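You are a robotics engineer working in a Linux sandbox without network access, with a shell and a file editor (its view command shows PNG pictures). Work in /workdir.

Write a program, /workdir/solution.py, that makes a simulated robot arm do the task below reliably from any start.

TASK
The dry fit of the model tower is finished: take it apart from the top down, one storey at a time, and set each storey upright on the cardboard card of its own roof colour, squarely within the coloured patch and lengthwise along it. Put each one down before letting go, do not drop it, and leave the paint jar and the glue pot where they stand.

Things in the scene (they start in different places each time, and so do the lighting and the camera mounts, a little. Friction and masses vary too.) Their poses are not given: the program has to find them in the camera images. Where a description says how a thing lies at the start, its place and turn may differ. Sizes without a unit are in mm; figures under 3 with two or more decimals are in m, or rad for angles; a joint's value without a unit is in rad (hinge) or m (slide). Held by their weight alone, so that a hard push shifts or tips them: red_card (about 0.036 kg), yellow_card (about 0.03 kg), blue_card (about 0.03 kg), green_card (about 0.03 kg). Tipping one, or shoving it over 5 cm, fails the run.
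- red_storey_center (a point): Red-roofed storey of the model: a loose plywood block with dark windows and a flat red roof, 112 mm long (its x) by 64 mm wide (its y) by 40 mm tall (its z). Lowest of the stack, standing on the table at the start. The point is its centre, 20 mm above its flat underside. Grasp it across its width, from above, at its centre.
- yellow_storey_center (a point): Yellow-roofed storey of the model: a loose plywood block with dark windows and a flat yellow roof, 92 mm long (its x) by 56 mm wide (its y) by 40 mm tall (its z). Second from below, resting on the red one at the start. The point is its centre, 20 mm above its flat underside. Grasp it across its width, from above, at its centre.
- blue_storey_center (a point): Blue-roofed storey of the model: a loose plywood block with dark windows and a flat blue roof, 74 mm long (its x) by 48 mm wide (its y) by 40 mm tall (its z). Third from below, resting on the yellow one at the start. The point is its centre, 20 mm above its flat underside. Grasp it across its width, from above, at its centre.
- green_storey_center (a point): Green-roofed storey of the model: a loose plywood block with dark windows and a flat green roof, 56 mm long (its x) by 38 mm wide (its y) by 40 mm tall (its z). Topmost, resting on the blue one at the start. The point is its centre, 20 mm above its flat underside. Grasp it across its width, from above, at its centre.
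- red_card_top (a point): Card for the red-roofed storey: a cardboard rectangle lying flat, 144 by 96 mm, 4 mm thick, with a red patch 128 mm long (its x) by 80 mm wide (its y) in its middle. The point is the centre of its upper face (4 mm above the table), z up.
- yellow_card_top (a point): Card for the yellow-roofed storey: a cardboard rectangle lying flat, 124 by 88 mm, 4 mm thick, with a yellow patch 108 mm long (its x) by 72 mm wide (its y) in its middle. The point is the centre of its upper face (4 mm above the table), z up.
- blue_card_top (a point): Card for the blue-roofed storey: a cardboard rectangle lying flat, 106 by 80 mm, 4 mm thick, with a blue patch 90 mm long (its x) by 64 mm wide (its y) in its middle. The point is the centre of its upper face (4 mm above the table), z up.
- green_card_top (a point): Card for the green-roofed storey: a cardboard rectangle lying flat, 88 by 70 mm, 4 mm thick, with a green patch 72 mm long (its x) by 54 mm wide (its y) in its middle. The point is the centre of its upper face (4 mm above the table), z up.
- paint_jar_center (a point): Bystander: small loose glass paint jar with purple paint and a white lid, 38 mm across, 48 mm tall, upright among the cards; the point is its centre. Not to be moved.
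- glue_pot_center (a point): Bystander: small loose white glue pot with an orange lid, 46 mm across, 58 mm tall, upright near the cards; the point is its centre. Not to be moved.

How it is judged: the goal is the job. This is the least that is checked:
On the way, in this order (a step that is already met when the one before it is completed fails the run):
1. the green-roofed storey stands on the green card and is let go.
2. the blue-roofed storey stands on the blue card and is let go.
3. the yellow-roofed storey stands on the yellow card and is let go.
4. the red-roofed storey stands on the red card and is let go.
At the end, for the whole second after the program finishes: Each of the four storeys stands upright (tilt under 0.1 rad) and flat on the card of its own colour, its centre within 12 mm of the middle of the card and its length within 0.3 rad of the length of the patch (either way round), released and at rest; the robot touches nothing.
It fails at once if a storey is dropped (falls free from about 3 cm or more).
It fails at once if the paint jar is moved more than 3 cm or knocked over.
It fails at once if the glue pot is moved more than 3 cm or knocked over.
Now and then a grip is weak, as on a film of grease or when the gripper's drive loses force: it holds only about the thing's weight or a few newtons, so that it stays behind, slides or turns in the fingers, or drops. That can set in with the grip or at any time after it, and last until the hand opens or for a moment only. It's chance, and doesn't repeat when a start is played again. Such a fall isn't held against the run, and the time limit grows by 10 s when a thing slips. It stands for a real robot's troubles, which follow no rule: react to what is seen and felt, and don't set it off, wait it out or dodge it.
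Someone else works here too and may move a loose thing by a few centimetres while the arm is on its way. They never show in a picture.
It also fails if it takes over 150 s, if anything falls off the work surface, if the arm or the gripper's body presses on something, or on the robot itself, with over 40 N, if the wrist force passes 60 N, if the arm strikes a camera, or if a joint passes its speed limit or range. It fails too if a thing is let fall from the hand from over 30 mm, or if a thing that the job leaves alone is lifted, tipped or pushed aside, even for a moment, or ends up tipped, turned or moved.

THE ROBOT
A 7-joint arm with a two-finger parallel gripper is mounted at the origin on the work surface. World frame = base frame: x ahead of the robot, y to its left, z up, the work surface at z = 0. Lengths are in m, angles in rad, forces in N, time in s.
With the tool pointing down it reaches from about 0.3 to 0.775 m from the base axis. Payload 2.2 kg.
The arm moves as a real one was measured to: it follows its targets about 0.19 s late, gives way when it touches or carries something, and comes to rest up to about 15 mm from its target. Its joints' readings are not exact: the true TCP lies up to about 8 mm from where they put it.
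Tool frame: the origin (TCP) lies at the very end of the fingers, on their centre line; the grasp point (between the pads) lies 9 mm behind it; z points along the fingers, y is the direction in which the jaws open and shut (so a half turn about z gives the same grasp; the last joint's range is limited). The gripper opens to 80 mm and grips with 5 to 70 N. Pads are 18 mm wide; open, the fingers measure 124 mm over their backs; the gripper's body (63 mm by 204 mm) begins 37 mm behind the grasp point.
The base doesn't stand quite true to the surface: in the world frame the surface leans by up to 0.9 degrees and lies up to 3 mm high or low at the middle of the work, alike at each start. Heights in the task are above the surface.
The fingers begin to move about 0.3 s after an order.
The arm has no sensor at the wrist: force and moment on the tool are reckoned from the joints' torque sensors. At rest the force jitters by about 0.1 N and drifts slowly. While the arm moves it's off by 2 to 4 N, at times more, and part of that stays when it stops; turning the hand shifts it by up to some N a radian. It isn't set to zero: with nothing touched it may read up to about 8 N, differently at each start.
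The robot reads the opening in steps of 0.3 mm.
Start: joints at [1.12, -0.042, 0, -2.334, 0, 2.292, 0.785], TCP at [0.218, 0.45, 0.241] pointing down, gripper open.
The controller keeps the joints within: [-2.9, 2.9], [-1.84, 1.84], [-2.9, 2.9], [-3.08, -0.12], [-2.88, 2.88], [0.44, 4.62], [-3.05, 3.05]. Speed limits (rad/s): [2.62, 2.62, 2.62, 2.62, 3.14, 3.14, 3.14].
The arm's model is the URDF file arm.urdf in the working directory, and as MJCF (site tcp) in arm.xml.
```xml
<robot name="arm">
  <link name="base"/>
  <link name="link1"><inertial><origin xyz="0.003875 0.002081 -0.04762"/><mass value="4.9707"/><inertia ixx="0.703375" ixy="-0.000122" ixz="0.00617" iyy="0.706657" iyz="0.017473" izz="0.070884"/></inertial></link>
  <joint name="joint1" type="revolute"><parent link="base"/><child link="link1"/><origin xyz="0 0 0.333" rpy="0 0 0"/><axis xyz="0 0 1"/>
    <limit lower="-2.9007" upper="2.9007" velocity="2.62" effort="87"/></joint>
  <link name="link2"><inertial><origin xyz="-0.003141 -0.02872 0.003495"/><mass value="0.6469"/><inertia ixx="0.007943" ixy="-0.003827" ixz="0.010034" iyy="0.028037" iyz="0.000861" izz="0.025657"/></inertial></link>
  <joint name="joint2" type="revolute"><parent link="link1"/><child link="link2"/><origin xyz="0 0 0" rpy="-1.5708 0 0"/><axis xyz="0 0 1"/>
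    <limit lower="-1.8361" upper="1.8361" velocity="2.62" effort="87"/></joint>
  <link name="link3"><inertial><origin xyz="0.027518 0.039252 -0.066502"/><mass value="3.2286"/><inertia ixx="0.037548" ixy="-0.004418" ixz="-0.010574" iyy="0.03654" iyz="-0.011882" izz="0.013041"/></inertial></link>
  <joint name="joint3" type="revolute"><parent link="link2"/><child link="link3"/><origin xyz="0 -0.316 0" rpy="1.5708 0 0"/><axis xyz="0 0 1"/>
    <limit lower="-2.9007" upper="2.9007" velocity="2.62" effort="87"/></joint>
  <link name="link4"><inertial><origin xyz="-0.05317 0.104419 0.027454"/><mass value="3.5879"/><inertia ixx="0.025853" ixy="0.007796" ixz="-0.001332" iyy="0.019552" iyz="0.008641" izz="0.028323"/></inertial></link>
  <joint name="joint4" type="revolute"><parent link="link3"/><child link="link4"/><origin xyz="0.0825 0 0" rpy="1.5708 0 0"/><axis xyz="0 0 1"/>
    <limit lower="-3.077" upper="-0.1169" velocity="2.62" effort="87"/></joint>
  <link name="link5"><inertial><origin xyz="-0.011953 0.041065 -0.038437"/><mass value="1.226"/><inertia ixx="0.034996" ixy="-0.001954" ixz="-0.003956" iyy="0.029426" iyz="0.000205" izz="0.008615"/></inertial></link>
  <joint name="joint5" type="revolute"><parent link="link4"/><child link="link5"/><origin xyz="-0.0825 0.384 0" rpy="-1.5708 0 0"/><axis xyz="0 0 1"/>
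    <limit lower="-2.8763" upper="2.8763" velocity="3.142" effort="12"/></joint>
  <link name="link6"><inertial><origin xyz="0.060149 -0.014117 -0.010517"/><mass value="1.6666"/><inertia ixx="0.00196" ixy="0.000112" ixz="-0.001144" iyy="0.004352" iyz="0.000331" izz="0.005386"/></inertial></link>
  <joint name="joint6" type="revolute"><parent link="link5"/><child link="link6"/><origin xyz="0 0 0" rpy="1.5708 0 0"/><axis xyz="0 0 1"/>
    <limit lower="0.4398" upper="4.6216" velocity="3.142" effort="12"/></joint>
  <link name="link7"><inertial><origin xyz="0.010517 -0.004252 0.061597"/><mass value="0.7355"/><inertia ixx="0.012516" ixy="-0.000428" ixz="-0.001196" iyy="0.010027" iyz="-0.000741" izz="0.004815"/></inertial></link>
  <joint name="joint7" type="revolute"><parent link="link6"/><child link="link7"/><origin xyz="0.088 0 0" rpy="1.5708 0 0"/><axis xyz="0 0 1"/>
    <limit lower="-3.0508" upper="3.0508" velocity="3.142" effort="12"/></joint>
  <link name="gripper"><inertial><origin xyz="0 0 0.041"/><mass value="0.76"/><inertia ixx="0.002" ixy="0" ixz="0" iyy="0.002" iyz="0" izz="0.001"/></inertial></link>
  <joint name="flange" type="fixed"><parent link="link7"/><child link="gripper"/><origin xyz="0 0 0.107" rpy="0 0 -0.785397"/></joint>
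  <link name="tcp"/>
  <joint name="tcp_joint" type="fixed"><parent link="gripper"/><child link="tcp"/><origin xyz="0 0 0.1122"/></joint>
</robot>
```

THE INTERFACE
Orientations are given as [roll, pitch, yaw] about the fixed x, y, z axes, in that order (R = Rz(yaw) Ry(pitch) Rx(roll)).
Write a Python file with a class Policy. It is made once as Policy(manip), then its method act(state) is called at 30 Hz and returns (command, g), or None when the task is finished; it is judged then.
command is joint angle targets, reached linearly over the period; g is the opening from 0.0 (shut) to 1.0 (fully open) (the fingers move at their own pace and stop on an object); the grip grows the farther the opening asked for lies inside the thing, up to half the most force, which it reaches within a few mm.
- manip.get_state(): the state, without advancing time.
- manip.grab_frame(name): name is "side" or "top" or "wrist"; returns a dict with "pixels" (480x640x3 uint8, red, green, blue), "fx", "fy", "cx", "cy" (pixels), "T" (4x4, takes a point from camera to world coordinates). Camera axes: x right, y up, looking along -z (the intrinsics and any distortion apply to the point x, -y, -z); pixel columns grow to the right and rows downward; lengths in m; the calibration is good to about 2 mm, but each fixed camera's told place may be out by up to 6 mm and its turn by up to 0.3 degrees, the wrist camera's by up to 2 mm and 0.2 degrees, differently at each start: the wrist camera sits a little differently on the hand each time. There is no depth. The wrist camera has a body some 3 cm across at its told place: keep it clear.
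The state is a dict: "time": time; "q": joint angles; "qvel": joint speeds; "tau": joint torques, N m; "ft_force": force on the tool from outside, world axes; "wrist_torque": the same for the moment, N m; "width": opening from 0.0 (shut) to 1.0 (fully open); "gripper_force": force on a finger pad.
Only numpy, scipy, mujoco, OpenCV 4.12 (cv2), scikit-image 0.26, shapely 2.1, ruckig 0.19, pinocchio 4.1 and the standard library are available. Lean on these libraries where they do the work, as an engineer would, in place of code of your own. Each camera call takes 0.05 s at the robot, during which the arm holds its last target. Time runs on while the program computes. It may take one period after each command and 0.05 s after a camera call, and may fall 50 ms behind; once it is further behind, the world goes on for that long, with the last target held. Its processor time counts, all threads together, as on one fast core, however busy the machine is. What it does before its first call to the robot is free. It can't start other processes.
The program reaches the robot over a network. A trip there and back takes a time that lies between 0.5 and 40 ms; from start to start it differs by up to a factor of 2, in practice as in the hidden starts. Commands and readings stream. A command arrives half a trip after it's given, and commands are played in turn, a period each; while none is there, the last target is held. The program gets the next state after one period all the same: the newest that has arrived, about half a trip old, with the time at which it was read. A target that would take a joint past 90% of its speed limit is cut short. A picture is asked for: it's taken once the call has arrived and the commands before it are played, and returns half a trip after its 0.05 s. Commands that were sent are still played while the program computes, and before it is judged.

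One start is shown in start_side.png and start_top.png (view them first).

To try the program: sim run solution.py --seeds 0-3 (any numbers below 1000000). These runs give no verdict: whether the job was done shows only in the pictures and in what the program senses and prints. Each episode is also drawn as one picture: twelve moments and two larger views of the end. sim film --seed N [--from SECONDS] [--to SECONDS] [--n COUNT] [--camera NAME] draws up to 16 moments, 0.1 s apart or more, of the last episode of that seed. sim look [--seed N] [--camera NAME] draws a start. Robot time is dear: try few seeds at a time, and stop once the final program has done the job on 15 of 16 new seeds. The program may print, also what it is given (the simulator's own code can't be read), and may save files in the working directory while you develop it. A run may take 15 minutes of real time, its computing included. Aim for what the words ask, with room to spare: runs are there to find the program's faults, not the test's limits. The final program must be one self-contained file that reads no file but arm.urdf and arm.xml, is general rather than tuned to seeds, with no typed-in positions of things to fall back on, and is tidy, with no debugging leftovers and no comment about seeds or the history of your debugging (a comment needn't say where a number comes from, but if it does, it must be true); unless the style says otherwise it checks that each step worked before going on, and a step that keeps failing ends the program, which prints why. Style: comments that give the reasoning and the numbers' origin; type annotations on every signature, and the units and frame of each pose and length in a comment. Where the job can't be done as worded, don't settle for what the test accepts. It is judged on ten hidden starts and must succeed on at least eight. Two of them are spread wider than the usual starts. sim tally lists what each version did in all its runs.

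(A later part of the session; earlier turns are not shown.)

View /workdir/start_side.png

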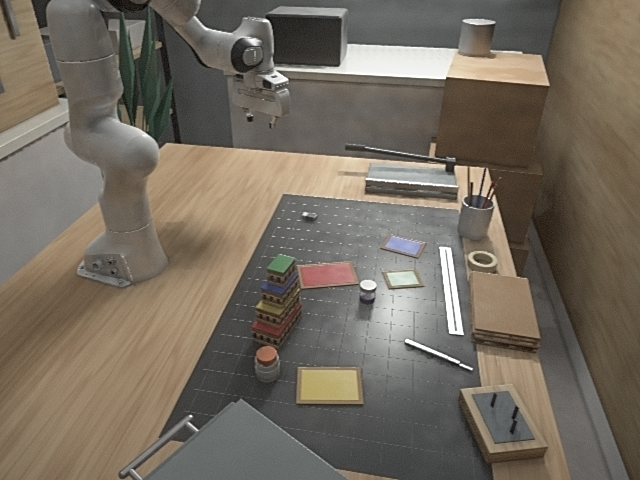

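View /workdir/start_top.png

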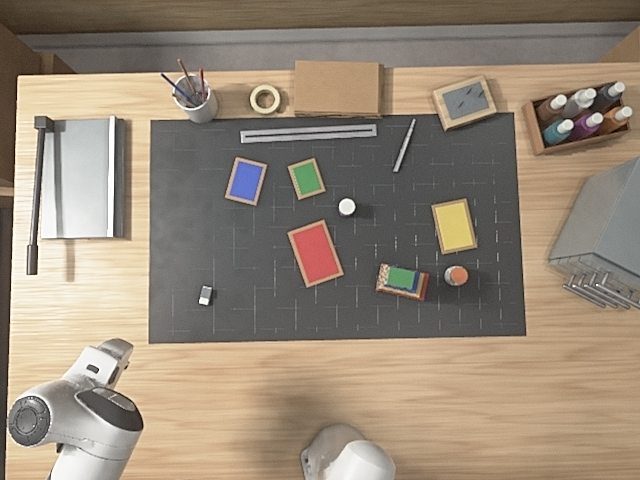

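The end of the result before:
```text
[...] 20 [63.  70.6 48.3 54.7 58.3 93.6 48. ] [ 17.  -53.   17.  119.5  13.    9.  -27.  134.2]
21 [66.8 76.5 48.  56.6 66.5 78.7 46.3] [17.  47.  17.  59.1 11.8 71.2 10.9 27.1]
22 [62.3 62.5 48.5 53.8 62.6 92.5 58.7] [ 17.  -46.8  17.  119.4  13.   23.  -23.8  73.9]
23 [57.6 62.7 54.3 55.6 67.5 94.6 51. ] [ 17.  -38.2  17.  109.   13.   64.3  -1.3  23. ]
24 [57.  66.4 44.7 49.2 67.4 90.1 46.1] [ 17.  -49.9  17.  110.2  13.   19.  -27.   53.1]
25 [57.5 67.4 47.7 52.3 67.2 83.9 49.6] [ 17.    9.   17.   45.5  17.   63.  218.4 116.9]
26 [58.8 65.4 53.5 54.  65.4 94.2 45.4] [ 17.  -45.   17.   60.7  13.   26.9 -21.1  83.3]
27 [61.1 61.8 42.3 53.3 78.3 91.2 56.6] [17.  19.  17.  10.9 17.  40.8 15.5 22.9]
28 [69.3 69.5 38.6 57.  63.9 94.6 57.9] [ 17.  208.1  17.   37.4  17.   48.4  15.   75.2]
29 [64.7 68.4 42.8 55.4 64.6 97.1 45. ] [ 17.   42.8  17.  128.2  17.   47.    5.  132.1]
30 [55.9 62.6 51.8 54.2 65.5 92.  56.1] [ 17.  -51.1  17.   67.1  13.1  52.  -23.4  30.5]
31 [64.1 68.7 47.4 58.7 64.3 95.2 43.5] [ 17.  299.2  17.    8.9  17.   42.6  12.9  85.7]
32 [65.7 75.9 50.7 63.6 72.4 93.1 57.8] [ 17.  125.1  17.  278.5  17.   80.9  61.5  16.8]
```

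View /workdir/m2.png

View /workdir/m.png

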